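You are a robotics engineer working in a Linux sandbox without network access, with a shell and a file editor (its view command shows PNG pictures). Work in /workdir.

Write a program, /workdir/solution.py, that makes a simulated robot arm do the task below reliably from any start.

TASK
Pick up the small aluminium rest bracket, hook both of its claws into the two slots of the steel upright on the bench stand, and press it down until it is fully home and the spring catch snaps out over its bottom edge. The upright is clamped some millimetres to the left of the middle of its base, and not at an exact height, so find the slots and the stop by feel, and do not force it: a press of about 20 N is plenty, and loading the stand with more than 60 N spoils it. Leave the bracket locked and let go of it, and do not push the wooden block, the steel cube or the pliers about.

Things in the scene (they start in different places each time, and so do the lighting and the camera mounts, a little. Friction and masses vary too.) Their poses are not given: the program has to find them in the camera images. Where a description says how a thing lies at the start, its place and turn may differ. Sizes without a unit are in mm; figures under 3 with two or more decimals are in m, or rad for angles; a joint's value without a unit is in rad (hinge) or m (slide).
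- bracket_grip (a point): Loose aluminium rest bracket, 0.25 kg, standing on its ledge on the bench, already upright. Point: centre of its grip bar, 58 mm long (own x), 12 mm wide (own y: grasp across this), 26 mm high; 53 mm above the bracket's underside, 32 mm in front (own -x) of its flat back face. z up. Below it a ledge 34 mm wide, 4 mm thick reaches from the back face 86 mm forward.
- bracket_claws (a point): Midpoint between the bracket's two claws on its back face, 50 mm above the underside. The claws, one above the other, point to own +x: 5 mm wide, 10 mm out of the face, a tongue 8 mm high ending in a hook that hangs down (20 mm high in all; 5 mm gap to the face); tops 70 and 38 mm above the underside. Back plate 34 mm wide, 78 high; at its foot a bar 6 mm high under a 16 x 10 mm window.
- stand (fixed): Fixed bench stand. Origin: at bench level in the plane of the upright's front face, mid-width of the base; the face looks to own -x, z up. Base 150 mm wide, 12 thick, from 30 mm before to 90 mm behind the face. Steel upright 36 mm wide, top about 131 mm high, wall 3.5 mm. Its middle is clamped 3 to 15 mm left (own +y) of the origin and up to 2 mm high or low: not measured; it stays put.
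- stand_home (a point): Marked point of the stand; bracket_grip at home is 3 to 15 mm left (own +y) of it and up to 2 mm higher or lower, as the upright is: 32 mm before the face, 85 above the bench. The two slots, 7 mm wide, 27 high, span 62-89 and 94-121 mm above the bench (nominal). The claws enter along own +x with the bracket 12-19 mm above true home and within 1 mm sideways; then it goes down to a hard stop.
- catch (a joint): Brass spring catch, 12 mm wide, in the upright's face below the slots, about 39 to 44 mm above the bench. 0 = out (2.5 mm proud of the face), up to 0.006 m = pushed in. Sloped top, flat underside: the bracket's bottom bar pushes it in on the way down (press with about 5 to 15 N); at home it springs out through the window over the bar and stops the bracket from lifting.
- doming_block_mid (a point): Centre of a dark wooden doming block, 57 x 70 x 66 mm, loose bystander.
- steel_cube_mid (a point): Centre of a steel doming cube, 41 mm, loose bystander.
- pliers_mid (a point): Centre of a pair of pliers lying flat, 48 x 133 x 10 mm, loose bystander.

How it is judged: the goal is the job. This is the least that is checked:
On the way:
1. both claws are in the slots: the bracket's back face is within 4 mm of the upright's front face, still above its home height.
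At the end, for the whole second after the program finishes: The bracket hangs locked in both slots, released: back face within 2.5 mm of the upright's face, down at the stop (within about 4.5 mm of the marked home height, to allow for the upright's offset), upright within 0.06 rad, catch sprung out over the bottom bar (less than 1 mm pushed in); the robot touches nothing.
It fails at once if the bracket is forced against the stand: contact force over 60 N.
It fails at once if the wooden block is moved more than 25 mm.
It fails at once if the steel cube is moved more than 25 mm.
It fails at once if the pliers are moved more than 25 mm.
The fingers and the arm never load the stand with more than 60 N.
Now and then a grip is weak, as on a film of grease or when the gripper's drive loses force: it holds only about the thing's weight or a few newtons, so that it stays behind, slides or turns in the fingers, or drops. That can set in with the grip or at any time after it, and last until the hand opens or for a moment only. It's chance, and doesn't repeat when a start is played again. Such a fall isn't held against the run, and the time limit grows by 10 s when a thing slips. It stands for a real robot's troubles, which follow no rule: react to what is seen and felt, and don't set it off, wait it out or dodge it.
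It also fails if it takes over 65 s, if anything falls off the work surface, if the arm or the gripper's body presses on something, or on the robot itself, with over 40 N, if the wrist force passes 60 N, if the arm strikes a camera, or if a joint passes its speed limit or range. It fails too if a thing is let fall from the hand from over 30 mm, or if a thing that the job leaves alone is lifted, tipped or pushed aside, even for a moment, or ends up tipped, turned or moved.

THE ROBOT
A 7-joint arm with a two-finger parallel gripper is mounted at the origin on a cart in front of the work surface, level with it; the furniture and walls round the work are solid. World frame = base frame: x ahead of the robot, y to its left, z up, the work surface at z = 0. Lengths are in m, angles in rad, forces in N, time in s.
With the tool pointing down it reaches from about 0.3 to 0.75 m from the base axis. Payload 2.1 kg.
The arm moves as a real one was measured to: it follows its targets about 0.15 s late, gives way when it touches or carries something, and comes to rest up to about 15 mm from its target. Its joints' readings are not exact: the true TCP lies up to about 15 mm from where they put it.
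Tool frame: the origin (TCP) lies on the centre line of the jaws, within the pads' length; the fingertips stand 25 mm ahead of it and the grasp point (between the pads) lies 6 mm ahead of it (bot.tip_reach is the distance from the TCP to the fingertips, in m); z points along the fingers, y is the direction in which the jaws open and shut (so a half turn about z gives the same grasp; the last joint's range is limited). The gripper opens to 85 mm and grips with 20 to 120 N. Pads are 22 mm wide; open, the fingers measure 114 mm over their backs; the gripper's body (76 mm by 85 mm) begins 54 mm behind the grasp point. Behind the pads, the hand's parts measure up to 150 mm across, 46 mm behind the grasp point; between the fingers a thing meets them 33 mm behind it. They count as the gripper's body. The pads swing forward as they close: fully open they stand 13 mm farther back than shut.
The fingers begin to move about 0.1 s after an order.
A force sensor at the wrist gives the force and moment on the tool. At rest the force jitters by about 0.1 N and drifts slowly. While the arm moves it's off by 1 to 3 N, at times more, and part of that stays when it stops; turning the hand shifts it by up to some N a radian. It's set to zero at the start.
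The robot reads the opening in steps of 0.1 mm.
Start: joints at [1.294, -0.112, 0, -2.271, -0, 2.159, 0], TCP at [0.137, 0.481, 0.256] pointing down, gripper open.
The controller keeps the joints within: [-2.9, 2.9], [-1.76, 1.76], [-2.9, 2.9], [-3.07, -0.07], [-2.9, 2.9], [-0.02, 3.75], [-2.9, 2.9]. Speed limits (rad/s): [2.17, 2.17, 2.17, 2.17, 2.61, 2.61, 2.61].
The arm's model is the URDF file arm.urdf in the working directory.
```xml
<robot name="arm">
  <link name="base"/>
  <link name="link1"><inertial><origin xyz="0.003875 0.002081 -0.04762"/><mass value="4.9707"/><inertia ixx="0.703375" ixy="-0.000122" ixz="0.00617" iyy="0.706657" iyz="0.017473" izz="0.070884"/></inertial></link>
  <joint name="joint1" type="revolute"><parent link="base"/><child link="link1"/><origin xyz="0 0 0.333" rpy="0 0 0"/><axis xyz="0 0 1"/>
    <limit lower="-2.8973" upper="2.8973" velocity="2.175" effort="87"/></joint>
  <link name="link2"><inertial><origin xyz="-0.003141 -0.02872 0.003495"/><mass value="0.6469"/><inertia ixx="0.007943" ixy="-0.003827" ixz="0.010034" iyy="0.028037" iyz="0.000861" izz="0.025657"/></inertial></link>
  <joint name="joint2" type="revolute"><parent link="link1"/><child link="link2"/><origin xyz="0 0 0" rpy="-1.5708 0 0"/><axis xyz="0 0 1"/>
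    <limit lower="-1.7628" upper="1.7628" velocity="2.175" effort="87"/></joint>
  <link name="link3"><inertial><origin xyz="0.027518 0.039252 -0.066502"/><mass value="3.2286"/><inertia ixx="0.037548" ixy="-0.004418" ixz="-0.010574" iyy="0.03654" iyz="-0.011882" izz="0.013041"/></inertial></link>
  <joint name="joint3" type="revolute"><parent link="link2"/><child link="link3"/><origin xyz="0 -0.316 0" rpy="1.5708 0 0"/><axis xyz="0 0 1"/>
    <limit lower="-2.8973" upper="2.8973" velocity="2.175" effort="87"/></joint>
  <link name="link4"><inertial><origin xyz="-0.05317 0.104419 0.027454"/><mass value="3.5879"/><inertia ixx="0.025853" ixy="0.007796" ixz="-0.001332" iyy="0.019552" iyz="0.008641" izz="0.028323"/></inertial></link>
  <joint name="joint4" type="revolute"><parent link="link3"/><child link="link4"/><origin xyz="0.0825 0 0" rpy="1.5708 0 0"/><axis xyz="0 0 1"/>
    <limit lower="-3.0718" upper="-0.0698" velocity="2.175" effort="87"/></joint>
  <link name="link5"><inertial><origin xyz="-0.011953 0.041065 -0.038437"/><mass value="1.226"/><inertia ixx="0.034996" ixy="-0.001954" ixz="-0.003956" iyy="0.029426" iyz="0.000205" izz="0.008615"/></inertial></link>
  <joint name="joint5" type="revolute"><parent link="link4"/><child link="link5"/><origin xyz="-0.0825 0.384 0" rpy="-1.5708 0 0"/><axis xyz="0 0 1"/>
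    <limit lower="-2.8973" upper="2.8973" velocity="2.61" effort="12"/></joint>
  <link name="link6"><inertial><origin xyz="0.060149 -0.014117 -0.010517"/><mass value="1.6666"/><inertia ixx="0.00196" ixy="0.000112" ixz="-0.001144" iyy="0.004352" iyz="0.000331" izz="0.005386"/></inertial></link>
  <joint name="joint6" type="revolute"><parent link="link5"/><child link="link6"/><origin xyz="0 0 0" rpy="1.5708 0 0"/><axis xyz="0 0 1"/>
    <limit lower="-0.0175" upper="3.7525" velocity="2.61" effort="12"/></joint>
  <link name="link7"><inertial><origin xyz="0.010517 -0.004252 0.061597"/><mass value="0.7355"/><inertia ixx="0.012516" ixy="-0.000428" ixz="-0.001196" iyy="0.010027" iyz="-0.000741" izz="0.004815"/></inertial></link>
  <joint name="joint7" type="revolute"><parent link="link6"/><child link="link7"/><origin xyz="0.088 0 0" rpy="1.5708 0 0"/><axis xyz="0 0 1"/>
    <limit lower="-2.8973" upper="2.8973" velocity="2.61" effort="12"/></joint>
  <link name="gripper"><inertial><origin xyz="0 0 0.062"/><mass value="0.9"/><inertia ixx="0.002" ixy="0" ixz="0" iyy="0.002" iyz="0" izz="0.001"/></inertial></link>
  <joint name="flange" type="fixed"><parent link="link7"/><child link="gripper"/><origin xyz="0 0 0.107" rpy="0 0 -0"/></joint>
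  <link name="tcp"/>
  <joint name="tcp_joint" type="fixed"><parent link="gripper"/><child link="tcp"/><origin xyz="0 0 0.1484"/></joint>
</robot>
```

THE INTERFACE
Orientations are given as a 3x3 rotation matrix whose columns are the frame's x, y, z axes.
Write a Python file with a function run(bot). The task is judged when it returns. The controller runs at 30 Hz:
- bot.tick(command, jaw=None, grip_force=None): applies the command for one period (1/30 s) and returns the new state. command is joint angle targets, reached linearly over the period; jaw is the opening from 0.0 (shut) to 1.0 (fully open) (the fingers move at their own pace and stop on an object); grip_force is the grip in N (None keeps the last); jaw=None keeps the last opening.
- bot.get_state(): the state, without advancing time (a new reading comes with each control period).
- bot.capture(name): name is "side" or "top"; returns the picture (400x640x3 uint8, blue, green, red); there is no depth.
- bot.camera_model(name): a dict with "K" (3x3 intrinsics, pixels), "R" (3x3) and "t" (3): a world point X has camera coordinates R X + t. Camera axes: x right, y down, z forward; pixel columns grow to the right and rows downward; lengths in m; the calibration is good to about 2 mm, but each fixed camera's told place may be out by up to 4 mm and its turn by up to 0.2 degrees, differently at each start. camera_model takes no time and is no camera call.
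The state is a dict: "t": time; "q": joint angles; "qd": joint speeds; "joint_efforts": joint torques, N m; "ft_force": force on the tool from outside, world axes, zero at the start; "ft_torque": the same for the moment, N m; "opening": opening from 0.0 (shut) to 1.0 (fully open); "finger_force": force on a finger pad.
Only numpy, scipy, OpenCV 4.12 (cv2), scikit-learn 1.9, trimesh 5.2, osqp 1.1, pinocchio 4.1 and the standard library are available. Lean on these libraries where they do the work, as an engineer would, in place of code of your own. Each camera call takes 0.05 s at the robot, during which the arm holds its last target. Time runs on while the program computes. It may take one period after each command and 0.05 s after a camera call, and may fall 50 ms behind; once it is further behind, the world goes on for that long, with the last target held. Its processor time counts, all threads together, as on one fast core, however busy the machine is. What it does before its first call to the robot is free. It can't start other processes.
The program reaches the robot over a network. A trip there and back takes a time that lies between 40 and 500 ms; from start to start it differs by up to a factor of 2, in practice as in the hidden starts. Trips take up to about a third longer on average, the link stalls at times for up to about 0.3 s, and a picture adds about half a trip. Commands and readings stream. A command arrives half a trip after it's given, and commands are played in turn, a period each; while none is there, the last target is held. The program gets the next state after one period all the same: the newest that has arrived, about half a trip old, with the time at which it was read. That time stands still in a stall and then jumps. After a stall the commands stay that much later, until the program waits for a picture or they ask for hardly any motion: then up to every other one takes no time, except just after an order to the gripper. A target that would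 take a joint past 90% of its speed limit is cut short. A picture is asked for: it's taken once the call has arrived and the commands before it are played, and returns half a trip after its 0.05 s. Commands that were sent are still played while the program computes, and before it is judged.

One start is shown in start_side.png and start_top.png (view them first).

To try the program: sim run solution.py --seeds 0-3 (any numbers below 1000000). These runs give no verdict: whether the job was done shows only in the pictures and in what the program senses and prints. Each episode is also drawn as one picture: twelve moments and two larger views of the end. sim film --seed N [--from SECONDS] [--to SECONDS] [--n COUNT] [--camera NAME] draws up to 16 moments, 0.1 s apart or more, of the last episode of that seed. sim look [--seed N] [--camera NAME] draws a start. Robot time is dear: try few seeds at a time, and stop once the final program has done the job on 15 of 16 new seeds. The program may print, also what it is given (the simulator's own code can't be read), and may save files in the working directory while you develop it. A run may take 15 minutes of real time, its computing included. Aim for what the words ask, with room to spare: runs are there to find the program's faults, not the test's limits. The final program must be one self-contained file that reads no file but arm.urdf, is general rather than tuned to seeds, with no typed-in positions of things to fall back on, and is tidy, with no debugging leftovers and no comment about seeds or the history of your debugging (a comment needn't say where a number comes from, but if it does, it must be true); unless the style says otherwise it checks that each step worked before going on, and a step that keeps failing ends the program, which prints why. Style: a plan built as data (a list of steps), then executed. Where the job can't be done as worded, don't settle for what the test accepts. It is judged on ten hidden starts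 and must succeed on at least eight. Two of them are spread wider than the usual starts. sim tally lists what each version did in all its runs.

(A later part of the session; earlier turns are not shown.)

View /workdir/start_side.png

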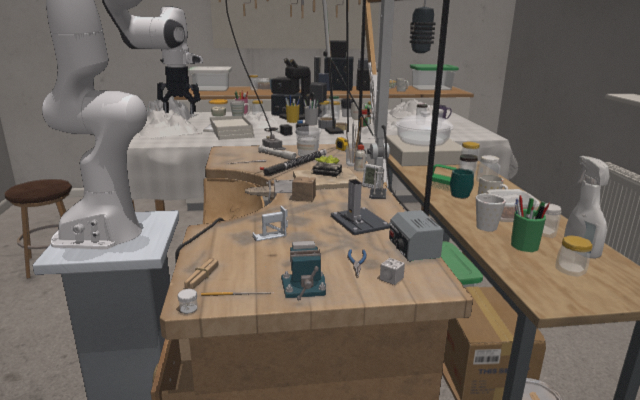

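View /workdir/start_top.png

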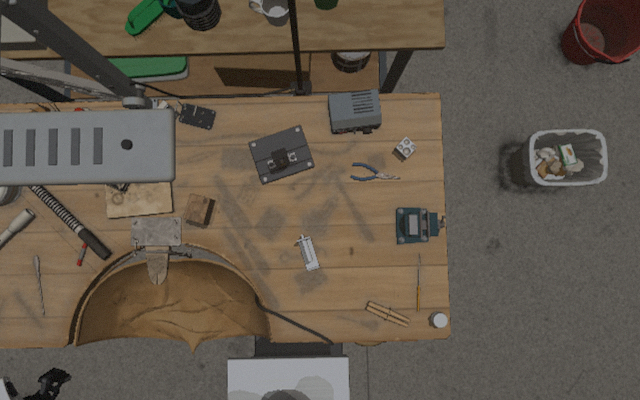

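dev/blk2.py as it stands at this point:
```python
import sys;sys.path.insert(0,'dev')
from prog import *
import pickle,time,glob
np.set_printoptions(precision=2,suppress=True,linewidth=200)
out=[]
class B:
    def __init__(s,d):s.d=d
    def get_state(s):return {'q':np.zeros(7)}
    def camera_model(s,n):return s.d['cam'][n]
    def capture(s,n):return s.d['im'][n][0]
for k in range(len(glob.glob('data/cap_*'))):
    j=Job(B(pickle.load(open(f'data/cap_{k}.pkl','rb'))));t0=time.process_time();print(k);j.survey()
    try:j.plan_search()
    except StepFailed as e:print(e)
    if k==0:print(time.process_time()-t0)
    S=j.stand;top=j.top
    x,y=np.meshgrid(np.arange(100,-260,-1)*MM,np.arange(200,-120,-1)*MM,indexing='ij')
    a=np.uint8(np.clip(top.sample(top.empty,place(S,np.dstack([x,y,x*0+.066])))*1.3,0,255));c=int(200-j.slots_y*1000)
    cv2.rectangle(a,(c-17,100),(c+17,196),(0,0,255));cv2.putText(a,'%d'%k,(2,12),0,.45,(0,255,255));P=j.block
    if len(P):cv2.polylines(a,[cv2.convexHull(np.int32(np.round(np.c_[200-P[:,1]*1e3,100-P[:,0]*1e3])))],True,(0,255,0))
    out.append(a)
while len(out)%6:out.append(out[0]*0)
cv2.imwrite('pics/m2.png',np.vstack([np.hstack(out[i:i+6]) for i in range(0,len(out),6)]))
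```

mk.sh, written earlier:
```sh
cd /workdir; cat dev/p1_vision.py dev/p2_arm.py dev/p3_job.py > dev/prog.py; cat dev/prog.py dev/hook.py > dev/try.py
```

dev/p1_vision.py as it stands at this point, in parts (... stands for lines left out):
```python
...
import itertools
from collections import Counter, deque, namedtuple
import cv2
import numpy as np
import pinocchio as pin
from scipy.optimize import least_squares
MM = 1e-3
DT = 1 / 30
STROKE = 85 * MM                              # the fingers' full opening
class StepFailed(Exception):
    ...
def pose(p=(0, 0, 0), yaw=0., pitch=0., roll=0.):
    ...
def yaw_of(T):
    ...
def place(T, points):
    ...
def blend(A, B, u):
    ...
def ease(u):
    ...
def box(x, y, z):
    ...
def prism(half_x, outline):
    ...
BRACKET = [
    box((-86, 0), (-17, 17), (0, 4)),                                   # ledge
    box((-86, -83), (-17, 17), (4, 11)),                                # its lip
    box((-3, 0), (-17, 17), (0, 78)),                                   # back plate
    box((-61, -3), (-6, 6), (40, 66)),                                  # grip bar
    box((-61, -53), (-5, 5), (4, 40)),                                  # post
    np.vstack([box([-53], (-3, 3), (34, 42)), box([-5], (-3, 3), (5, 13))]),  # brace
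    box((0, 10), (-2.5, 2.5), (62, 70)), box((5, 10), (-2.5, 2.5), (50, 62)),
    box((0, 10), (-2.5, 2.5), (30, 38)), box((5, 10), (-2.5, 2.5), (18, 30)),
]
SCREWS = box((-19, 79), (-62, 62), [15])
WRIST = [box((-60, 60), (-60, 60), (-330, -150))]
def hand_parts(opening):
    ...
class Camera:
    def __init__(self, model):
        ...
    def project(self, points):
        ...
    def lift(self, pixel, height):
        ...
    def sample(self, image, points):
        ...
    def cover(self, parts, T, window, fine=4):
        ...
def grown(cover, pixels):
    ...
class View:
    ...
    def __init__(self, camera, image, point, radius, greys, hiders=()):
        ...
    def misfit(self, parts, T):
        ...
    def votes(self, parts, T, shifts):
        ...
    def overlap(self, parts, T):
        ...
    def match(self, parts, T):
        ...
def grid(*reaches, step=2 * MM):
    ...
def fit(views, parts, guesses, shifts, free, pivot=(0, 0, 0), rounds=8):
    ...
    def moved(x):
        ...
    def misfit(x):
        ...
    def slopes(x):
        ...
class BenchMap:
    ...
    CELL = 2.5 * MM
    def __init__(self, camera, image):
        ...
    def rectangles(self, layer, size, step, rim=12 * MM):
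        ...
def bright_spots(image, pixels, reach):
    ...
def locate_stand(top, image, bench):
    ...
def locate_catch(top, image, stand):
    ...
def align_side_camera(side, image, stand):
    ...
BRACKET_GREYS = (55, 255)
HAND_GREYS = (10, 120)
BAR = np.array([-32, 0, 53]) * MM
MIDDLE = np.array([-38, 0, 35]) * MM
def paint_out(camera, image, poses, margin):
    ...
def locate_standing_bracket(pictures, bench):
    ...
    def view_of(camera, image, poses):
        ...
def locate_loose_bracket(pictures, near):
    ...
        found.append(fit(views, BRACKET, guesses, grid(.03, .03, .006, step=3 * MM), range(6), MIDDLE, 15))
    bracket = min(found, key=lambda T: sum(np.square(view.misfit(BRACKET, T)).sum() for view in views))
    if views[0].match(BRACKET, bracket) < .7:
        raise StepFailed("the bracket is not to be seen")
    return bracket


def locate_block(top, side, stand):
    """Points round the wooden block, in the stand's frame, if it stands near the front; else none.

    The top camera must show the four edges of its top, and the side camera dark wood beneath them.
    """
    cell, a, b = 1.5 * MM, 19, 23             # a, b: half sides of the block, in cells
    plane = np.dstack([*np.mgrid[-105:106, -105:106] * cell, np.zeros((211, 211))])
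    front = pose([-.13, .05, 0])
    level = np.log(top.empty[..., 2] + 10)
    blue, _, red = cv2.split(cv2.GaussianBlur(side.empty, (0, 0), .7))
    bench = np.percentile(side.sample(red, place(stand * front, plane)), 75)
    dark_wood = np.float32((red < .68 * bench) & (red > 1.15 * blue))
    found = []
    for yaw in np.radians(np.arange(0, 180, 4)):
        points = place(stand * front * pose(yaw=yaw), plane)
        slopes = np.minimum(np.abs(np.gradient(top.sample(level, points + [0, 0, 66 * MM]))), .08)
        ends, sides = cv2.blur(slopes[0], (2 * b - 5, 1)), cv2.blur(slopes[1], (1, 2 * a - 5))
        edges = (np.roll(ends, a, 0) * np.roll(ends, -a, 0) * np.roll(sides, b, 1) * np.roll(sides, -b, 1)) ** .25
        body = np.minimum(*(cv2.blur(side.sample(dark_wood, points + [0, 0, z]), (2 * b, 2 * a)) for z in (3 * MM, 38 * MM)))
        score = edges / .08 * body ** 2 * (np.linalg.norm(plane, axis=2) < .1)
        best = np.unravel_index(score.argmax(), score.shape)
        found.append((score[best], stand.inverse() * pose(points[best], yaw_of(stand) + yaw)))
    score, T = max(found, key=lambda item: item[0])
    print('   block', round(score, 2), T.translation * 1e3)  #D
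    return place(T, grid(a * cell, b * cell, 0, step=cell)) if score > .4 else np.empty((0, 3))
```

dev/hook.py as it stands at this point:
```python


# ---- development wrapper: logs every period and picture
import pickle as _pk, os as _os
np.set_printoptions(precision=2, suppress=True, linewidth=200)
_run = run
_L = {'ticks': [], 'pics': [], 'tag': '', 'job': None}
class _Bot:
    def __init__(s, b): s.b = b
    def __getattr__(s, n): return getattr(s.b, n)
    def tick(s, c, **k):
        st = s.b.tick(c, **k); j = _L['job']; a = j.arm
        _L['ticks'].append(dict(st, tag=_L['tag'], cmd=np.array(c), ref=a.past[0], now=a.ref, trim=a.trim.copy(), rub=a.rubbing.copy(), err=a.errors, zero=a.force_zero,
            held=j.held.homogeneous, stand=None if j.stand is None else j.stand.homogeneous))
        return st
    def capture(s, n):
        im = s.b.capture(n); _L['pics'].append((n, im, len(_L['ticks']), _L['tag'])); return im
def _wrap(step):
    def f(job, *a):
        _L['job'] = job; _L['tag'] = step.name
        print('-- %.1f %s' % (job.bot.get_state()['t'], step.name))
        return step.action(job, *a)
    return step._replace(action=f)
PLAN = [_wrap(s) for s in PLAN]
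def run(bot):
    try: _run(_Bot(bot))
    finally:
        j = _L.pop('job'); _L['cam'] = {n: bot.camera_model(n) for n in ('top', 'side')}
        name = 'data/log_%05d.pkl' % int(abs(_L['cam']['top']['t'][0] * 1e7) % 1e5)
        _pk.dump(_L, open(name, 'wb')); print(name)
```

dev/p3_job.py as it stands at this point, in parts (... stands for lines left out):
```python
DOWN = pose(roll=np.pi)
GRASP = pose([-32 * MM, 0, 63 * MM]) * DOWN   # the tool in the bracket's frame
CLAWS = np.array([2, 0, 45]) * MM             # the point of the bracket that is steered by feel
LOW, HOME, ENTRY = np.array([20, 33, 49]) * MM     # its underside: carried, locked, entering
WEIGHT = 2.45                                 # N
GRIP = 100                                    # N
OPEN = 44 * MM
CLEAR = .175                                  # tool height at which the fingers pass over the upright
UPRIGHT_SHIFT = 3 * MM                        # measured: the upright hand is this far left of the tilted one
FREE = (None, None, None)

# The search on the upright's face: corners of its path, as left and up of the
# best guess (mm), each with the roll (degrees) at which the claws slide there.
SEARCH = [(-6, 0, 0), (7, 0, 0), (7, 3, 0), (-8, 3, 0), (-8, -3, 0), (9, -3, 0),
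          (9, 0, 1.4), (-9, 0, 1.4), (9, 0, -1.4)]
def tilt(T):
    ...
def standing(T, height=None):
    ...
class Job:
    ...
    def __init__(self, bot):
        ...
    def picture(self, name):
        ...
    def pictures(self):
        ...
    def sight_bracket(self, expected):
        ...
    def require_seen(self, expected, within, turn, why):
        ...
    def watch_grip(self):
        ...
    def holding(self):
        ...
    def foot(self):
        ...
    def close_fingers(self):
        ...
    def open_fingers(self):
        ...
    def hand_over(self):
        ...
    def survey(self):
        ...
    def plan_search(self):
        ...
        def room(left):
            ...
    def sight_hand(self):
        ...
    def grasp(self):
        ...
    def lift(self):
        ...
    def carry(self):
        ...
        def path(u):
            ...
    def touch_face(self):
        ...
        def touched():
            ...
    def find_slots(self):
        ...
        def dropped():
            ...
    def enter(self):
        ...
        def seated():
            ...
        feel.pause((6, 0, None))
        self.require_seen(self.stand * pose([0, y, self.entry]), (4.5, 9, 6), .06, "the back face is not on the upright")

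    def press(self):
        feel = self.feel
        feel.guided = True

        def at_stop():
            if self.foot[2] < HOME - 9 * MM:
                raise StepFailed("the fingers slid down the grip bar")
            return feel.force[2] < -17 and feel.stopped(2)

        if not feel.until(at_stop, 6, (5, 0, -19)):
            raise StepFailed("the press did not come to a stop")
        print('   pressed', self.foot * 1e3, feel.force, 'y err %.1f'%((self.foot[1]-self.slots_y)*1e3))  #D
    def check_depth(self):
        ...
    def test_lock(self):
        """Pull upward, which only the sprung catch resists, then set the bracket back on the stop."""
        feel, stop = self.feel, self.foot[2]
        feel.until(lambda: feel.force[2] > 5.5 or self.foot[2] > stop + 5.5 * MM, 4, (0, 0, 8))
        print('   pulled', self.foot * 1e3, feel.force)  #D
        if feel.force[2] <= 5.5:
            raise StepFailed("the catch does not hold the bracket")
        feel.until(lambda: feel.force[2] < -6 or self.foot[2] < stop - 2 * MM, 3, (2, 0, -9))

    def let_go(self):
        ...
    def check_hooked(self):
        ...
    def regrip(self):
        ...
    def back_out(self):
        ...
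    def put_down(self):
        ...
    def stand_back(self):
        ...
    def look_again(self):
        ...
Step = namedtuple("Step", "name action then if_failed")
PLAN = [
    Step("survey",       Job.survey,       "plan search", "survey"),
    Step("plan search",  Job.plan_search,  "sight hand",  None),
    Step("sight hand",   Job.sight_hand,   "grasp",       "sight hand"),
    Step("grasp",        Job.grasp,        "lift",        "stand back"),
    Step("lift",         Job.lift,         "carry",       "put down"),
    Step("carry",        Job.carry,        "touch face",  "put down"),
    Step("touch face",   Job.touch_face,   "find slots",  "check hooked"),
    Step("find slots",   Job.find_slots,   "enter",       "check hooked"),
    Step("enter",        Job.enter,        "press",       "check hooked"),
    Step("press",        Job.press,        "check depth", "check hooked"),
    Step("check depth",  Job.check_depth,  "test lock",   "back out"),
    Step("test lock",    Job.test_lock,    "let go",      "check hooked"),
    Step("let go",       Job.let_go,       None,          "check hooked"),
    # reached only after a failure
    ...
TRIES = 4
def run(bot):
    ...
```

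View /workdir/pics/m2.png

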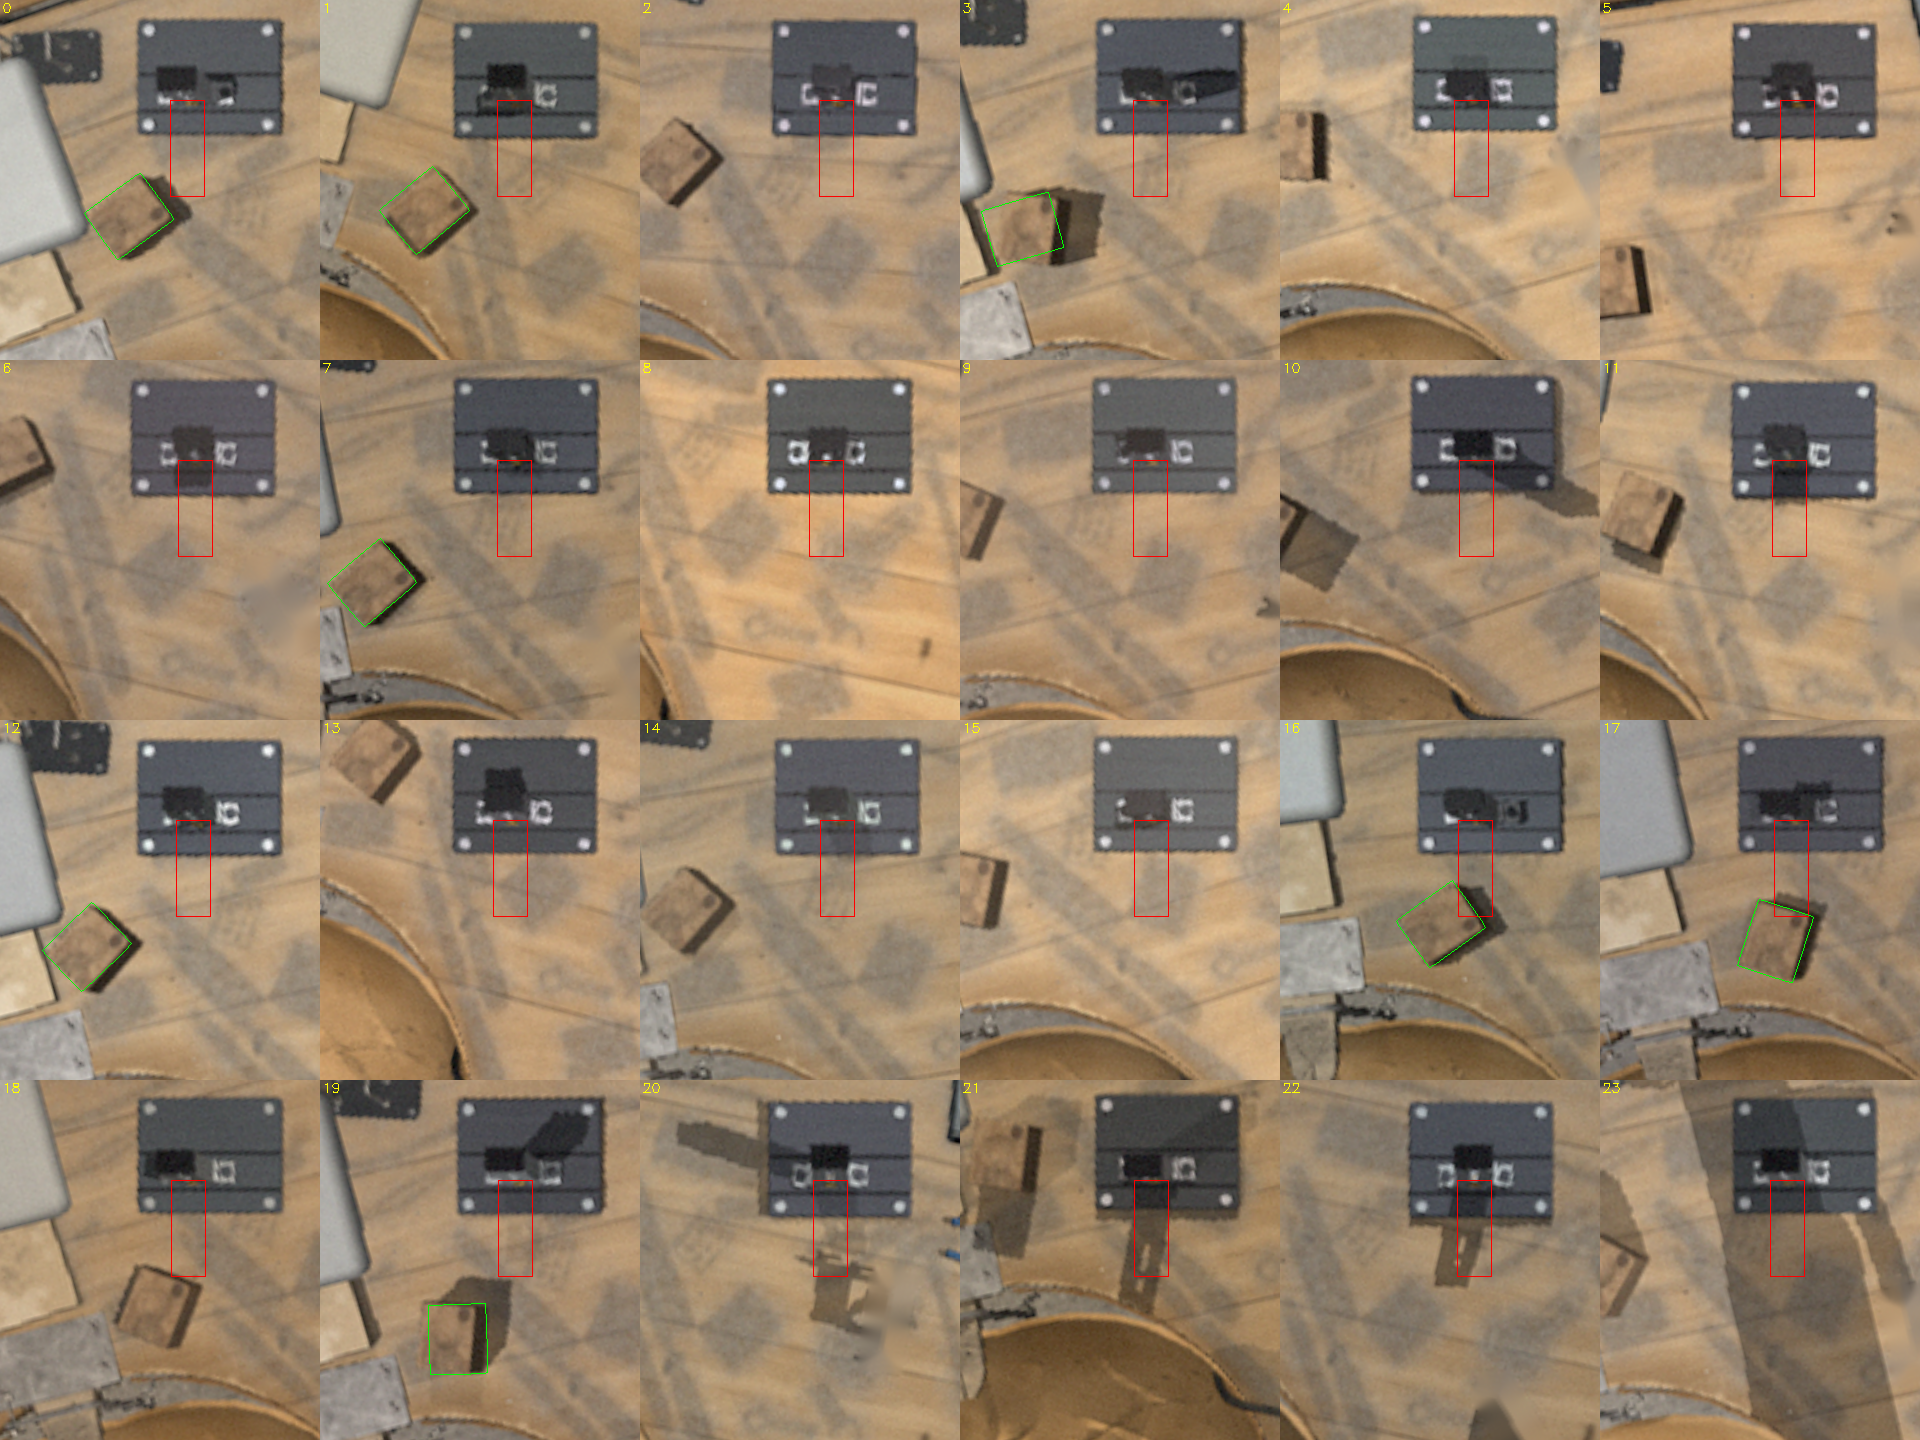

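```bash
cd /workdir; python3 - <<'E'
s=open('dev/p1_vision.py').read()
s=s.replace("dark_wood = np.float32((red < .68 * bench) & (red > 1.15 * blue))","dark_wood = np.float32(np.clip((.9 - red / bench) / .15, 0, 1) * (red > 1.15 * blue))")
open('dev/p1_vision.py','w').write(s)
s=open('dev/hook.py').read()
s=s.replace("        st = s.b.tick(c, **k);","""        if FAULT and _L['tag'] == FAULT[0] or 0 < _L.get('n', 0) - (FAULT[1] if FAULT else 0) <= 30:
            _L['n'] = _L.get('n', 0) + 1
            if _L['n'] == FAULT[1] + 1: k = dict(jaw=FAULT[3] / 85); print('   FAULT')
            if _L['n'] == FAULT[1] + FAULT[2] and not k and _L['job'].arm.payload: k = dict(jaw=0.)
        st = s.b.tick(c, **k);""").replace("_run = run","_run = run\nFAULT = None")
open('dev/hook.py','w').write(s)
E
sh dev/mk.sh; python3 dev/blk2.py | grep -e block -e room | tr -d '\n' | sed 's/   block/\nblock/g' | cut -c1-100
mkf(){ sed "s/^FAULT = None/FAULT = $2/" dev/try.py > dev/f$1.py; }
mkf 1 "('carry', 40, 8, 14)"; mkf 2 "('find slots', 4, 8, 14)"; mkf 3 "('press', 8, 8, 14)"; mkf 4 "('enter', 1, 5, 12.5)"
for i in 1 2 3 4; do (sim run dev/f$i.py --seeds $((11+i))-$((11+i)) > /tmp/f$i.txt 2>&1 &) ; done; sleep 5; while pgrep -f "sim run" >/dev/null; do sleep 3; done; cat /tmp/f[1-4].txt
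```

```text

block 0.78 [-115.87   71.39    0.  ]   room 27.797950574979524 9 0.019
block 0.76 [-106.13   91.57    0.  ]   room 914.0 9 0.019
block 0.1 [-77.44 135.04   0.  ]   room 914.0 9 0.019
block 0.66 [-124.12   91.61    0.  ]   room 914.0 9 0.019
block 0.1 [-219.68   94.05    0.  ]   room 914.0 9 0.019
block 0.04 [-157.97  145.72    0.  ]   room 914.0 9 0.019
block 0.02 [-211.37  107.36    0.  ]   room 914.0 9 0.019
block 0.76 [-121.5   147.21    0.  ]   room 914.0 9 0.019
block 0.01 [-74.48 100.51   0.  ]   room 914.0 9 0.019
block 0.0 [-209.74  109.89    0.  ]   room 914.0 9 0.019
block 0.08 [-86.21 138.66   0.  ]   room 914.0 9 0.019
block 0.14 [-68.45 127.79   0.  ]   room 914.0 9 0.019
block 0.74 [-126.77  113.59    0.  ]   room 914.0 9 0.019
block 0.01 [-105.24  146.01    0.  ]   room 914.0 9 0.019
block 0.32 [-97.39 144.24   0.  ]   room 914.0 9 0.019
block 0.12 [-218.93   95.14    0.  ]   room 914.0 9 0.019
block 0.7 [-103.76   39.4     0.  ]the wooden block stands where the ledge must go, and may not be p
block 0.79 [-120.8    24.93    0.  ]the wooden block stands where the ledge must go, and may not be 
block 0.79 [-126.66   50.27    0.  ]   room 12.040154904364789 2 0.014
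block 0.63 [-158.95   62.5     0.  ]   room 914.0 9 0.019
block 0.01 [-33.42  24.6    0.  ]   room 914.0 9 0.019
block 0.24 [-158.43   34.5     0.  ]   room 914.0 9 0.019
block 0.02 [-67.36 -21.03   0.  ]   room 914.0 9 0.019
block 0.22 [-86.23 -34.77   0.  ]   room 914.0 9 0.019
```

```bash
cd /workdir; sleep 60; ps aux | grep -c "sim "; cat /tmp/f[1-4].txt
```

```text
1
seed 12: ran (35.54 s, 0.81 s of it while the program computed)
  peaks (forces smoothed over 0.04 s; joint_speed as a share of its limit): {'wrist_N': 16.55, 'joint_speed': 0.52}
  printed:
    -- 0.0 survey
       ends [0.95 0.77 0.86 0.53]
       block 0.74 [-126.77  113.59    0.  ]
       stand [0.68 0.1  0.  ] -13 bracket [ 0.58 -0.19  0.  ] 11 catch 6.5
    -- 0.8 plan search
       room 914.0 9 0.019
    -- 0.8 sight hand
       hand [-3.45  2.24 -4.93] [0.89 0.92]
    -- 3.5 grasp
       gap 10.5 99
    -- 7.5 lift
       weight 3.5
    -- 8.7 carry
       FAULT
    'carry' failed: the grip gave way. Going on with 'put down'.
    -- 10.5 put down
       seen [ -1.36   0.   -24.11] -0.14 0.94 at [ -23.58 -183.34    0.65]
    -- 11.7 stand back
    -- 14.5 look again
       loose [ -23.31 -184.98    0.77] [ 0.25  0.17 -3.41]
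    -- 15.1 grasp
       gap 10.5 98
    -- 19.2 lift
       weight 3.2
    -- 20.3 carry
       seen [ 0.82  0.   -0.14] 0.3 0.92 at [-18.7    1.04  49.04]
    -- 23.2 touch face
       touch [-9.61  0.51 48.65]
    -- 24.5 find slots
       found [-7.26  8.36 50.28] [1.91 0.33 0.9 ] [ 0.  13.5 49. ]
    -- 25.8 enter
       entered [ 0.65  9.44 47.76] [ 6.23 -0.01  0.89]
       seen [ 1.13  0.   -0.74] 0.67 0.9 at [ 1.03  9.44 46.63]
    -- 27.0 press
       pressed [ 0.01  8.78 30.88] [  5.38   0.16 -17.69] y err 2.3
    -- 29.6 check depth
    -- 29.6 test lock
       pulled [ 0.44  9.25 33.16] [1.08 0.08 5.74]
    -- 31.5 let go
       seen [-0.61  0.   -3.25] -1.61 0.92 at [-0.4   9.11 30.71]
    The bracket is locked on the upright and released.
    data/log_35062.pkl
seed 12 drawn, picture: /workdir/pics/film_40_12.png
1 run
seed 13: ran (37.74 s, 0.82 s of it while the program computed)
  peaks (forces smoothed over 0.04 s; joint_speed as a share of its limit): {'wrist_N': 15.34, 'joint_speed': 0.51}
  printed:
    -- 0.0 survey
       ends [0.95 0.72 0.9  0.42]
       block 0.32 [-97.39 144.24   0.  ]
       stand [0.66 0.06 0.  ] -10 bracket [ 0.52 -0.07  0.  ] 29 catch 3.0
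    -- 0.7 plan search
       room 914.0 9 0.019
    -- 0.7 sight hand
       hand [-1.41 -0.58 -3.34] [0.83 0.92]
    -- 3.4 grasp
       gap 10.5 99
    -- 7.2 lift
       weight 3.4
    -- 8.4 carry
       seen [-0.51  0.   -1.2 ] 0.65 0.91 at [-20.08  -2.83  47.68]
    -- 11.3 touch face
       touch [-9.53 -2.94 48.58]
    -- 12.7 find slots
       FAULT
    'find slots' failed: the grip gave way. Going on with 'check hooked'.
    -- 13.0 check hooked
       seen [-18.79   0.   -31.05] -5.21 0.93 at [-18.2    0.06  13.07]
    'check hooked' failed: the bracket is not on the upright. Going on with 'back out'.
    -- 13.3 back out
    -- 13.4 put down
    -- 14.1 stand back
    -- 16.9 look again
       loose [-12.54  -6.06  16.11] [ -0.42 -10.8  -10.22]
    -- 17.4 grasp
       gap 10.5 98
    -- 21.1 lift
       weight 3.4
    -- 22.9 carry
       seen [ 1.01  0.   -1.1 ] 0.47 0.91 at [-17.68  -3.25  47.3 ]
    -- 26.1 touch face
       touch [-9.21 -3.07 48.4 ]
    -- 27.3 find slots
       found [-7.12  4.14 50.58] [1.85 0.53 0.48] [ 0. 10. 49.]
    -- 28.4 enter
       entered [ 0.86  5.21 47.13] [6.21 0.08 1.3 ]
       seen [ 0.46  0.   -0.42] 0.69 0.91 at [ 0.36  5.21 46.3 ]
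    -- 29.7 press
       pressed [ 0.46  4.35 33.73] [  4.61  -0.03 -17.27] y err 1.4
    -- 32.0 check depth
    -- 32.0 test lock
       pulled [ 0.51  4.62 36.29] [0.34 0.11 5.67]
    -- 34.0 let go
       seen [-1.11  0.    0.13] -1.6 0.91 at [-0.9   4.63 34.08]
    The bracket is locked on the upright and released.
    data/log_40149.pkl
seed 14: ran (35.02 s, 0.51 s of it while the program computed)
  peaks (forces smoothed over 0.04 s; joint_speed as a share of its limit): {'wrist_N': 16.09, 'joint_speed': 0.52}
  printed:
    -- 0.0 survey
       ends [0.95 0.62 0.87 0.46]
       block 0.01 [-105.24  146.01    0.  ]
       stand [0.56 0.07 0.  ] 15 bracket [ 0.58 -0.2   0.  ] -17 catch 10.0
    -- 0.7 plan search
       room 914.0 9 0.019
    -- 0.7 sight hand
       hand [-5.67  3.3  -4.05] [0.88 0.92]
    -- 3.5 grasp
       gap 10.5 99
    -- 7.5 lift
       weight 2.8
    -- 8.6 carry
       seen [0.86 0.   0.57] 0.46 0.94 at [-18.6    4.39  49.43]
    -- 12.0 touch face
       touch [-8.09  4.27 48.43]
    -- 13.4 find slots
       found [-4.74 10.42 49.46] [ 1.74 -0.01 -0.05] [ 0. 17. 49.]
    -- 14.5 enter
       entered [ 2.2  11.38 48.9 ] [ 6.11  0.08 -0.11]
       seen [ 1.97  0.   -0.06] 0.14 0.89 at [ 1.95 11.38 48.76]
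    -- 15.8 press
       FAULT
       pressed [10.39 11.65 39.55] [  4.82  -0.02 -17.26] y err 1.7
    -- 17.8 check depth
    'check depth' failed: the bracket stopped short of home. Going on with 'back out'.
    -- 17.8 back out
    'back out' failed: the claws do not come out. Going on with 'check hooked'.
    -- 24.6 check hooked
       seen [ 0.14  0.   -5.8 ] 1.33 0.91 at [-0.06 11.53 34.41]
    -- 24.9 regrip
       seen [ 0.18 -0.   -8.86] -1.19 0.92 at [ 0.34 12.44 32.85]
       gap 10.3 98
    -- 28.2 press
       pressed [-0.69 11.73 33.04] [  4.74   0.04 -17.16] y err 1.7
    -- 29.5 check depth
    -- 29.5 test lock
       pulled [-0.12 11.62 35.09] [ 0.15 -0.08  5.72]
    -- 31.4 let go
       seen [ 0.11  0.   -0.78] -0.58 0.92 at [ 0.19 11.68 32.57]
    The bracket is locked on the upright and released.
    data/log_39956.pkl
seed 14 drawn, picture: /workdir/pics/film_43_14.png
1 run
seed 15: ran (23.54 s, 0.38 s of it while the program computed)
  peaks (forces smoothed over 0.04 s; joint_speed as a share of its limit): {'wrist_N': 16.82, 'joint_speed': 0.52}
  printed:
    -- 0.0 survey
       ends [0.9  0.84 0.83 0.49]
       block 0.12 [-218.93   95.14    0.  ]
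       stand [0.57 0.02 0.  ] -18 bracket [ 0.44 -0.11  0.  ] 15 catch 9.0
    -- 0.6 plan search
       room 914.0 9 0.019
    -- 0.6 sight hand
       hand [-5.19  1.68 -3.62] [0.76 0.93]
    -- 3.3 grasp
       gap 10.5 100
    -- 7.2 lift
       weight 2.7
    -- 8.3 carry
       seen [-0.02 -0.   -1.35] 0.24 0.87 at [-19.39   2.81  47.68]
    -- 11.2 touch face
       touch [-9.28  3.01 48.63]
    -- 12.6 find slots
       found [-6.77 10.17 50.58] [1.65 0.59 4.07] [ 0. 16. 49.]
    -- 13.7 enter
       FAULT
    'enter' failed: the grip gave way. Going on with 'check hooked'.
    -- 13.9 check hooked
       seen [ 0.35 -0.   -1.82] 1.43 0.87 at [ 0.14 11.25 38.33]
    -- 14.2 regrip
       seen [ -0.36   0.   -10.92] -1.43 0.88 at [-0.17 11.34 30.93]
       gap 10.5 98
    -- 16.8 press
       pressed [ 0.09 11.41 29.53] [  5.81   0.29 -17.34] y err 2.4
    -- 18.0 check depth
    -- 18.0 test lock
       pulled [ 0.58 11.59 31.55] [ 0.53 -0.37  5.64]
    -- 19.9 let go
       seen [-0.42  0.   -3.27] -0.79 0.9 at [-0.32 11.46 30.2 ]
    The bracket is locked on the upright and released.
    data/log_05002.pkl
seed 15 drawn, picture: /workdir/pics/film_41_15.png
1 run
```

```bash
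cd /workdir; python3 - <<'E'
s=open('dev/p1_vision.py').read()
i=s.index('def locate_block')
s=s[:i]+'''def locate_block(top, side, stand):
    """Points of the wooden block's footprint, in the stand's frame, if it stands near the front; else none.

    The top camera must show the four edges of its top face.  The side camera must
    show dark wood under a lighter top face there, which tells it from its shadow.
    """
    cell, a, b = 1.5 * MM, 19, 23             # a, b: half sides of the block, in cells
    plane = np.dstack([*np.mgrid[-105:106, -105:106] * cell, np.zeros((211, 211))])
    front = stand * pose([-.13, .05, 0])
    level = np.log(top.empty[..., 2] + 10)
    blue, _, red = cv2.split(cv2.GaussianBlur(side.empty, (0, 0), .7))
    bench = np.percentile(side.sample(red, place(front, plane)), 75)
    dark_wood = np.float32(np.clip((.9 - red / bench) / .15, 0, 1) * (red > 1.15 * blue))

    def from_side(layer, points, height):
        return cv2.blur(side.sample(layer, points + [0, 0, height * MM]), (2 * b, 2 * a))

    found = []
    for yaw in np.radians(np.arange(0, 180, 4)):
        points = place(front * pose(yaw=yaw), plane)
        slopes = np.minimum(np.abs(np.gradient(top.sample(level, points + [0, 0, 66 * MM]))) / .08, 1)
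        ends, sides = cv2.blur(slopes[0], (2 * b - 5, 1)), cv2.blur(slopes[1], (1, 2 * a - 5))
        edges = (np.roll(ends, a, 0) * np.roll(ends, -a, 0) * np.roll(sides, b, 1) * np.roll(sides, -b, 1)) ** .25
        body = np.minimum(from_side(dark_wood, points, 3), from_side(dark_wood, points, 38))
        lid = np.clip((from_side(red, points, 66) / from_side(red, points, 38) - 1.05) / .2, 0, 1)
        score = edges * body ** 2 * lid * (np.linalg.norm(plane, axis=2) < .1)
        best = np.unravel_index(score.argmax(), score.shape)
        found.append((score[best], stand.inverse() * pose(points[best], yaw_of(stand) + yaw)))
    score, T = max(found, key=lambda item: item[0])
    print('   block', round(score, 2), T.translation * 1e3)  #D
    return place(T, grid(a * cell, b * cell, 0, step=cell)) if score > .45 else np.empty((0, 3))
'''
open('dev/p1_vision.py','w').write(s)
s=open('dev/p3_job.py').read()
s=s.replace("UPRIGHT_SHIFT = 3 * MM  ","UPRIGHT_SHIFT = 2.5 * MM")
s=s.replace('''        def at_stop():
''','''        def at_stop():
            self.watch_grip()
''')
s=s.replace('''        feel.until(lambda: feel.force[2] > 5.5 or self.foot[2] > stop + 5.5 * MM, 4, (0, 0, 8))
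''','''
        def pulled():
            self.watch_grip()
            return feel.force[2] > 5.5 or self.foot[2] > stop + 5.5 * MM

        feel.until(pulled, 4, (0, 0, 8))
''')
open('dev/p3_job.py','w').write(s)
E
sh dev/mk.sh; python3 dev/blk2.py | grep -e block -e room -e '^0\.' | tr -d '\n' | sed 's/   block/\nblock/g' | cut -c1-100; time sim run dev/try.py --seeds 16-27 | grep -v -e '-- ' -e printed -e drawn -e ' ends ' -e ' gap ' -e room -e pulled -e entered
```

```text

block 0.78 [-115.87   71.39    0.  ]   room 27.797950574979524 9 0.0190.9470372699999998
block 0.76 [-106.13   91.57    0.  ]   room 914.0 9 0.019
block 0.1 [-77.44 135.04   0.  ]   room 914.0 9 0.019
block 0.65 [-128.64  137.77    0.  ]   room 914.0 9 0.019
block 0.06 [-213.2    87.63    0.  ]   room 914.0 9 0.019
block 0.04 [-170.21  141.53    0.  ]   room 914.0 9 0.019
block 0.0 [-45.56  -3.08   0.  ]   room 914.0 9 0.019
block 0.76 [-121.5   147.21    0.  ]   room 914.0 9 0.019
block 0.0 [-42.92   1.04   0.  ]   room 914.0 9 0.019
block 0.0 [-217.07   90.05    0.  ]   room 914.0 9 0.019
block 0.0 [-68.38 100.42   0.  ]   room 914.0 9 0.019
block 0.14 [-68.45 127.79   0.  ]   room 914.0 9 0.019
block 0.74 [-126.77  113.59    0.  ]   room 914.0 9 0.019
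block 0.01 [-62.28 -22.28   0.  ]   room 914.0 9 0.019
block 0.32 [-97.39 144.24   0.  ]   room 914.0 9 0.019
block 0.03 [-200.23   86.05    0.  ]   room 914.0 9 0.019
block 0.7 [-103.76   39.4     0.  ]the wooden block stands where the ledge must go, and may not be p
block 0.79 [-120.8    24.93    0.  ]the wooden block stands where the ledge must go, and may not be 
block 0.79 [-126.66   50.27    0.  ]   room 12.040154904364789 2 0.014
block 0.63 [-158.95   62.5     0.  ]   room 914.0 9 0.019
block 0.0 [-41.81   3.42   0.  ]   room 914.0 9 0.019
block 0.11 [-158.96   33.08    0.  ]   room 914.0 9 0.019
block 0.02 [-67.36 -21.03   0.  ]   room 914.0 9 0.019
block 0.22 [-86.23 -34.77   0.  ]   room 914.0 9 0.019
seed 16: ran (23.73 s, 0.68 s of it while the program computed)
  peaks (forces smoothed over 0.04 s; joint_speed as a share of its limit): {'wrist_N': 16.17, 'joint_speed': 0.52}
       block 0.83 [-146.22  129.67    0.  ]
       stand [0.67 0.07 0.  ] -6 bracket [ 0.57 -0.12  0.  ] 23 catch 10.0
       hand [-5.47 -4.08 -4.84] [0.86 0.92]
       weight 2.9
       seen [-1.67  0.   -0.81] 0.27 0.8 at [-21.22   3.82  48.36]
       touch [-9.18  4.03 48.66]
       found [-7.16  8.98 49.83] [2.29 0.96 0.71] [ 0. 17. 49.]
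       seen [ 1.05  0.   -0.06] -0.01 0.79 at [ 1.06 10.32 48.35]
       pressed [ 0.56  9.75 30.08] [  5.06  -0.03 -17.35] y err -0.3
       seen [-0.28  0.   -3.59] -1.8 0.81 at [-0.05 10.   30.48]
    The bracket is locked on the upright and released.
    data/log_78233.pkl
seed 17: ran (22.39 s, 0.47 s of it while the program computed)
  peaks (forces smoothed over 0.04 s; joint_speed as a share of its limit): {'wrist_N': 15.89, 'joint_speed': 0.53}
       block 0.0 [-37.49  12.09   0.  ]
       stand [ 0.52 -0.07  0.  ] -5 bracket [ 0.45 -0.2   0.  ] -43 catch 6.0
       hand [-7.88  1.02 -3.14] [0.76 0.92]
       weight 2.8
       seen [-0.12 -0.    1.  ] -0.76 0.85 at [-19.4    0.08  50.85]
       touch [-9.03 -0.01 48.39]
       found [-5.42  4.22 49.76] [ 0.5   0.16 -0.59] [ 0. 13. 49.]
       seen [ 0.83  0.   -0.28] -0.53 0.87 at [ 0.9   5.28 48.58]
       pressed [ 0.56  5.56 32.45] [  5.21   0.02 -17.2 ] y err -0.4
       seen [-0.74  0.   -1.43] -2.2 0.88 at [-0.46  5.49 32.88]
    The bracket is locked on the upright and released.
    data/log_74893.pkl
seed 18: ran (23.6 s, 0.65 s of it while the program computed)
  peaks (forces smoothed over 0.04 s; joint_speed as a share of its limit): {'wrist_N': 15.62, 'joint_speed': 0.52}
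       block 0.66 [-107.87  145.71    0.  ]
       stand [0.59 0.05 0.  ] -17 bracket [ 0.49 -0.12  0.  ] -22 catch 13.0
       hand [-1.83  1.4  -3.5 ] [0.91 0.91]
       weight 3.3
       seen [ 0.51  0.   -0.39] 1.24 0.89 at [-18.99   7.16  48.08]
       touch [-8.83  6.86 48.53]
       found [-6.58 13.53 50.4 ] [ 1.54  0.41 -0.31] [ 0. 20. 49.]
       seen [ 1.77 -0.   -0.46] 1.41 0.86 at [ 1.56 14.62 46.01]
       pressed [ 0.88 14.29 32.97] [  4.95   0.17 -17.12] y err 1.3
       seen [-0.37  0.   -1.21] -1.93 0.88 at [-0.12 14.39 32.94]
    The bracket is locked on the upright and released.
    data/log_34977.pkl
seed 19: ran (23.2 s, 0.78 s of it while the program computed)
  peaks (forces smoothed over 0.04 s; joint_speed as a share of its limit): {'wrist_N': 16.09, 'joint_speed': 0.51}
       block 0.76 [-92.28 141.74   0.  ]
       stand [0.66 0.08 0.  ] -18 bracket [ 0.49 -0.01  0.  ] 32 catch 6.0
       hand [-1.76  0.43 -4.48] [0.8  0.89]
       weight 3.3
       seen [-4.56  0.    0.02] -0.5 0.93 at [-23.9    0.06  49.52]
       touch [-9.65 -0.03 48.64]
       found [-6.23  4.42 50.38] [ 1.17 -0.15  0.6 ] [ 0. 13. 49.]
       seen [ 0.71  0.   -0.69] 0.25 0.9 at [ 0.68  4.93 47.2 ]
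       pressed [ 0.12  4.57 34.32] [  5.01   0.51 -17.33] y err -1.4
       seen [-0.29 -0.    0.26] -1.39 0.92 at [-0.11  4.76 34.09]
    The bracket is locked on the upright and released.
    data/log_20955.pkl
seed 20: ran (22.52 s, 0.65 s of it while the program computed)
  peaks (forces smoothed over 0.04 s; joint_speed as a share of its limit): {'wrist_N': 15.97, 'joint_speed': 0.51}
       block 0.03 [-55.94 -17.07   0.  ]
       stand [0.55 0.01 0.  ] 1 bracket [ 0.49 -0.03  0.  ] 11 catch 8.0
       hand [-3.64 -4.37 -6.92] [0.87 0.91]
       weight 2.9
       seen [ 0.77 -0.   -0.45] 0.39 0.96 at [-18.74   1.89  48.71]
       touch [-7.91  1.98 48.46]
       found [-4.63  8.67 49.77] [1.16 0.51 0.71] [ 0. 15. 49.]
       seen [ 1.73 -0.   -0.24] -0.6 0.96 at [ 1.81  9.74 48.99]
       pressed [ 1.78  9.87 30.03] [  4.8    0.12 -17.16] y err 1.9
       seen [-0.81  0.   -3.11] -2.91 0.95 at [-0.45  9.86 31.62]
    The bracket is locked on the upright and released.
    data/log_10333.pkl
seed 21: ran (23.77 s, 0.67 s of it while the program computed)
  peaks (forces smoothed over 0.04 s; joint_speed as a share of its limit): {'wrist_N': 16.25, 'joint_speed': 0.53}
       block 0.81 [-148.21  146.08    0.  ]
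       stand [0.64 0.04 0.  ] -16 bracket [ 0.51 -0.19  0.  ] -2 catch 12.0
       hand [-2.43  3.21 -3.39] [0.81 0.93]
       weight 2.8
       seen [ 0.12  0.   -0.16] 0.8 0.86 at [-19.37   6.57  48.61]
       touch [-9.85  5.97 48.45]
       found [-7.21  9.87 50.05] [1.68 0.23 0.72] [ 0. 19. 49.]
       seen [ 1.43 -0.   -0.78] 0.99 0.84 at [ 1.29 10.87 46.78]
       pressed [-0.12 10.37 34.49] [  4.9    0.3  -17.16] y err -1.6
       seen [-0.49 -0.    0.75] -1.09 0.88 at [-0.34 10.29 34.4 ]
    The bracket is locked on the upright and released.
    data/log_58073.pkl
seed 22: ran (25.16 s, 0.62 s of it while the program computed)
  peaks (forces smoothed over 0.04 s; joint_speed as a share of its limit): {'wrist_N': 15.76, 'joint_speed': 0.51}
       block 0.02 [-90.94  91.89   0.  ]
       stand [0.5  0.08 0.  ] 6 bracket [ 0.52 -0.08  0.  ] 3 catch 8.0
       hand [-3.55 -3.81 -2.63] [0.86 0.78]
       weight 2.2
       seen [-0.76  0.    1.01] -0.04 0.85 at [-20.21   3.11  50.5 ]
       touch [-8.67  1.94 48.3 ]
       found [-5.37  6.53 50.11] [2.09 0.49 0.14] [ 0. 15. 49.]
       seen [ 1.9  -0.   -0.47] 0.93 0.84 at [ 1.77  7.55 47.2 ]
       pressed [ 1.    7.37 35.01] [  4.75  -0.1  -17.  ] y err -0.6
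       seen [-0.05  0.    1.69] -0.99 0.85 at [ 0.08  7.41 35.28]
    The bracket is locked on the upright and released.
    data/log_70965.pkl
seed 23: ran (24.33 s, 0.64 s of it while the program computed)
  peaks (forces smoothed over 0.04 s; joint_speed as a share of its limit): {'wrist_N': 15.59, 'joint_speed': 0.52}
       block 0.0 [-33.84  22.85   0.  ]
       stand [ 0.63 -0.04  0.  ] -16 bracket [ 0.5  -0.08  0.  ] 19 catch 10.5
       hand [-2.45 -2.76 -3.81] [0.89 0.92]
       weight 2.9
       seen [-1.35  0.   -0.7 ] 0.79 0.9 at [-20.13   4.56  47.46]
       touch [-9.97  4.29 48.6 ]
       found [-7.53  9.76 50.11] [1.37 1.1  0.49] [ 0.  17.5 49. ]
       seen [ 0.87  0.   -0.45] 0.83 0.89 at [ 0.75 10.79 46.83]
       pressed [-0.19  9.87 34.13] [  4.81  -0.05 -17.07] y err -0.6
       seen [-0.63 -0.    0.47] -1.31 0.89 at [-0.46  9.21 34.25]
    The bracket is locked on the upright and released.
    data/log_82231.pkl
seed 24: ran (24.05 s, 1.04 s of it while the program computed)
  peaks (forces smoothed over 0.04 s; joint_speed as a share of its limit): {'wrist_N': 15.61, 'joint_speed': 0.51}
       block 0.23 [-142.25   86.23    0.  ]
       stand [0.53 0.08 0.  ] 0 bracket [ 0.45 -0.07  0.  ] 22 catch 9.5
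       hand [-7.51  3.79 -4.43] [0.89 0.92]
       weight 3.1
       seen [-0.7   0.    0.59] 0.22 0.9 at [-20.14   3.76  49.75]
       touch [-9.6   3.64 48.33]
       found [-5.38  8.92 50.59] [ 2.27  0.56 -0.22] [ 0.  16.5 49. ]
       seen [ 0.73 -0.   -0.52] 0.26 0.89 at [ 0.7   9.73 47.74]
       pressed [ 0.13  9.65 33.16] [  4.69   0.11 -17.16] y err 0.2
       seen [-1.05  0.   -0.71] -1.79 0.91 at [-0.82  9.8  33.36]
    The bracket is locked on the upright and released.
    data/log_72363.pkl
seed 25: ran (23.85 s, 0.79 s of it while the program computed)
  peaks (forces smoothed over 0.04 s; joint_speed as a share of its limit): {'wrist_N': 15.92, 'joint_speed': 0.52}
       block 0.01 [-129.51  149.97    0.  ]
       stand [0.65 0.01 0.  ] -5 bracket [ 0.48 -0.18  0.  ] -18 catch 3.5
       hand [-8.31 -1.72 -0.97] [0.76 0.85]
       weight 3.0
       seen [-1.35  0.    0.16] 0.24 0.89 at [-20.51  -1.61  49.23]
       touch [-8.87 -2.29 48.55]
       found [-6.22  2.02 49.57] [ 0.94 -0.11 -0.17] [ 0.  10.5 49. ]
       seen [ 1.66 -0.   -0.29] 0.54 0.88 at [ 1.58  2.95 47.94]
       pressed [ 0.81  2.95 31.97] [  5.08   0.16 -17.13] y err -0.5
       seen [ 0.24 -0.   -1.85] -1.05 0.88 at [ 0.38  2.93 31.77]
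    The bracket is locked on the upright and released.
    data/log_90422.pkl
seed 26: ran (23.95 s, 0.75 s of it while the program computed)
  peaks (forces smoothed over 0.04 s; joint_speed as a share of its limit): {'wrist_N': 16.3, 'joint_speed': 0.53}
       block 0.0 [-37.45  12.22   0.  ]
       stand [0.65 0.02 0.  ] 8 bracket [ 0.47 -0.2   0.  ] -38 catch 12.0
       hand [-7.85  2.53 -4.84] [0.89 0.93]
       weight 3.2
       seen [-0.82 -0.   -0.68] -0.66 0.92 at [-19.52   6.8   48.78]
       touch [-8.63  6.19 48.62]
       found [-5.2  11.89 49.04] [ 1.06  0.29 -0.39] [ 0. 19. 49.]
       seen [ 1.74 -0.   -0.14] 0.19 0.89 at [ 1.71 12.25 49.01]
       pressed [ 0.88 12.91 31.85] [  5.55  -0.03 -17.22] y err 0.9
       seen [-0.62  0.   -1.44] -2.52 0.91 at [-0.3  12.82 33.06]
    The bracket is locked on the upright and released.
    data/log_28391.pkl
seed 27: ran (24.37 s, 0.77 s of it while the program computed)
  peaks (forces smoothed over 0.04 s; joint_speed as a share of its limit): {'wrist_N': 16.91, 'joint_speed': 0.52}
       block 0.01 [-134.86   60.34    0.  ]
       stand [0.54 0.08 0.  ] -7 bracket [ 0.46 -0.16  0.  ] 25 catch 15.0
       hand [-1.84 -2.58 -4.34] [0.88 0.93]
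       weight 2.2
       seen [-1.25 -0.   -0.53] 0.31 0.85 at [-20.67   9.36  48.58]
       touch [-9.38  9.08 48.39]
       found [-7.   14.34 50.17] [1.63 0.29 0.13] [ 0. 22. 49.]
       seen [ 1.05  0.   -0.28] 0.58 0.87 at [ 0.97 15.63 47.12]
       pressed [ 0.38 14.77 32.9 ] [  4.54   0.08 -17.12] y err -0.2
       seen [-0.27  0.   -0.29] -1.2 0.9 at [-0.1  14.58 33.43]
    The bracket is locked on the upright and released.
    data/log_40312.pkl
12 run

real	2m49.767s
user	0m0.030s
sys	0m0.007s
```

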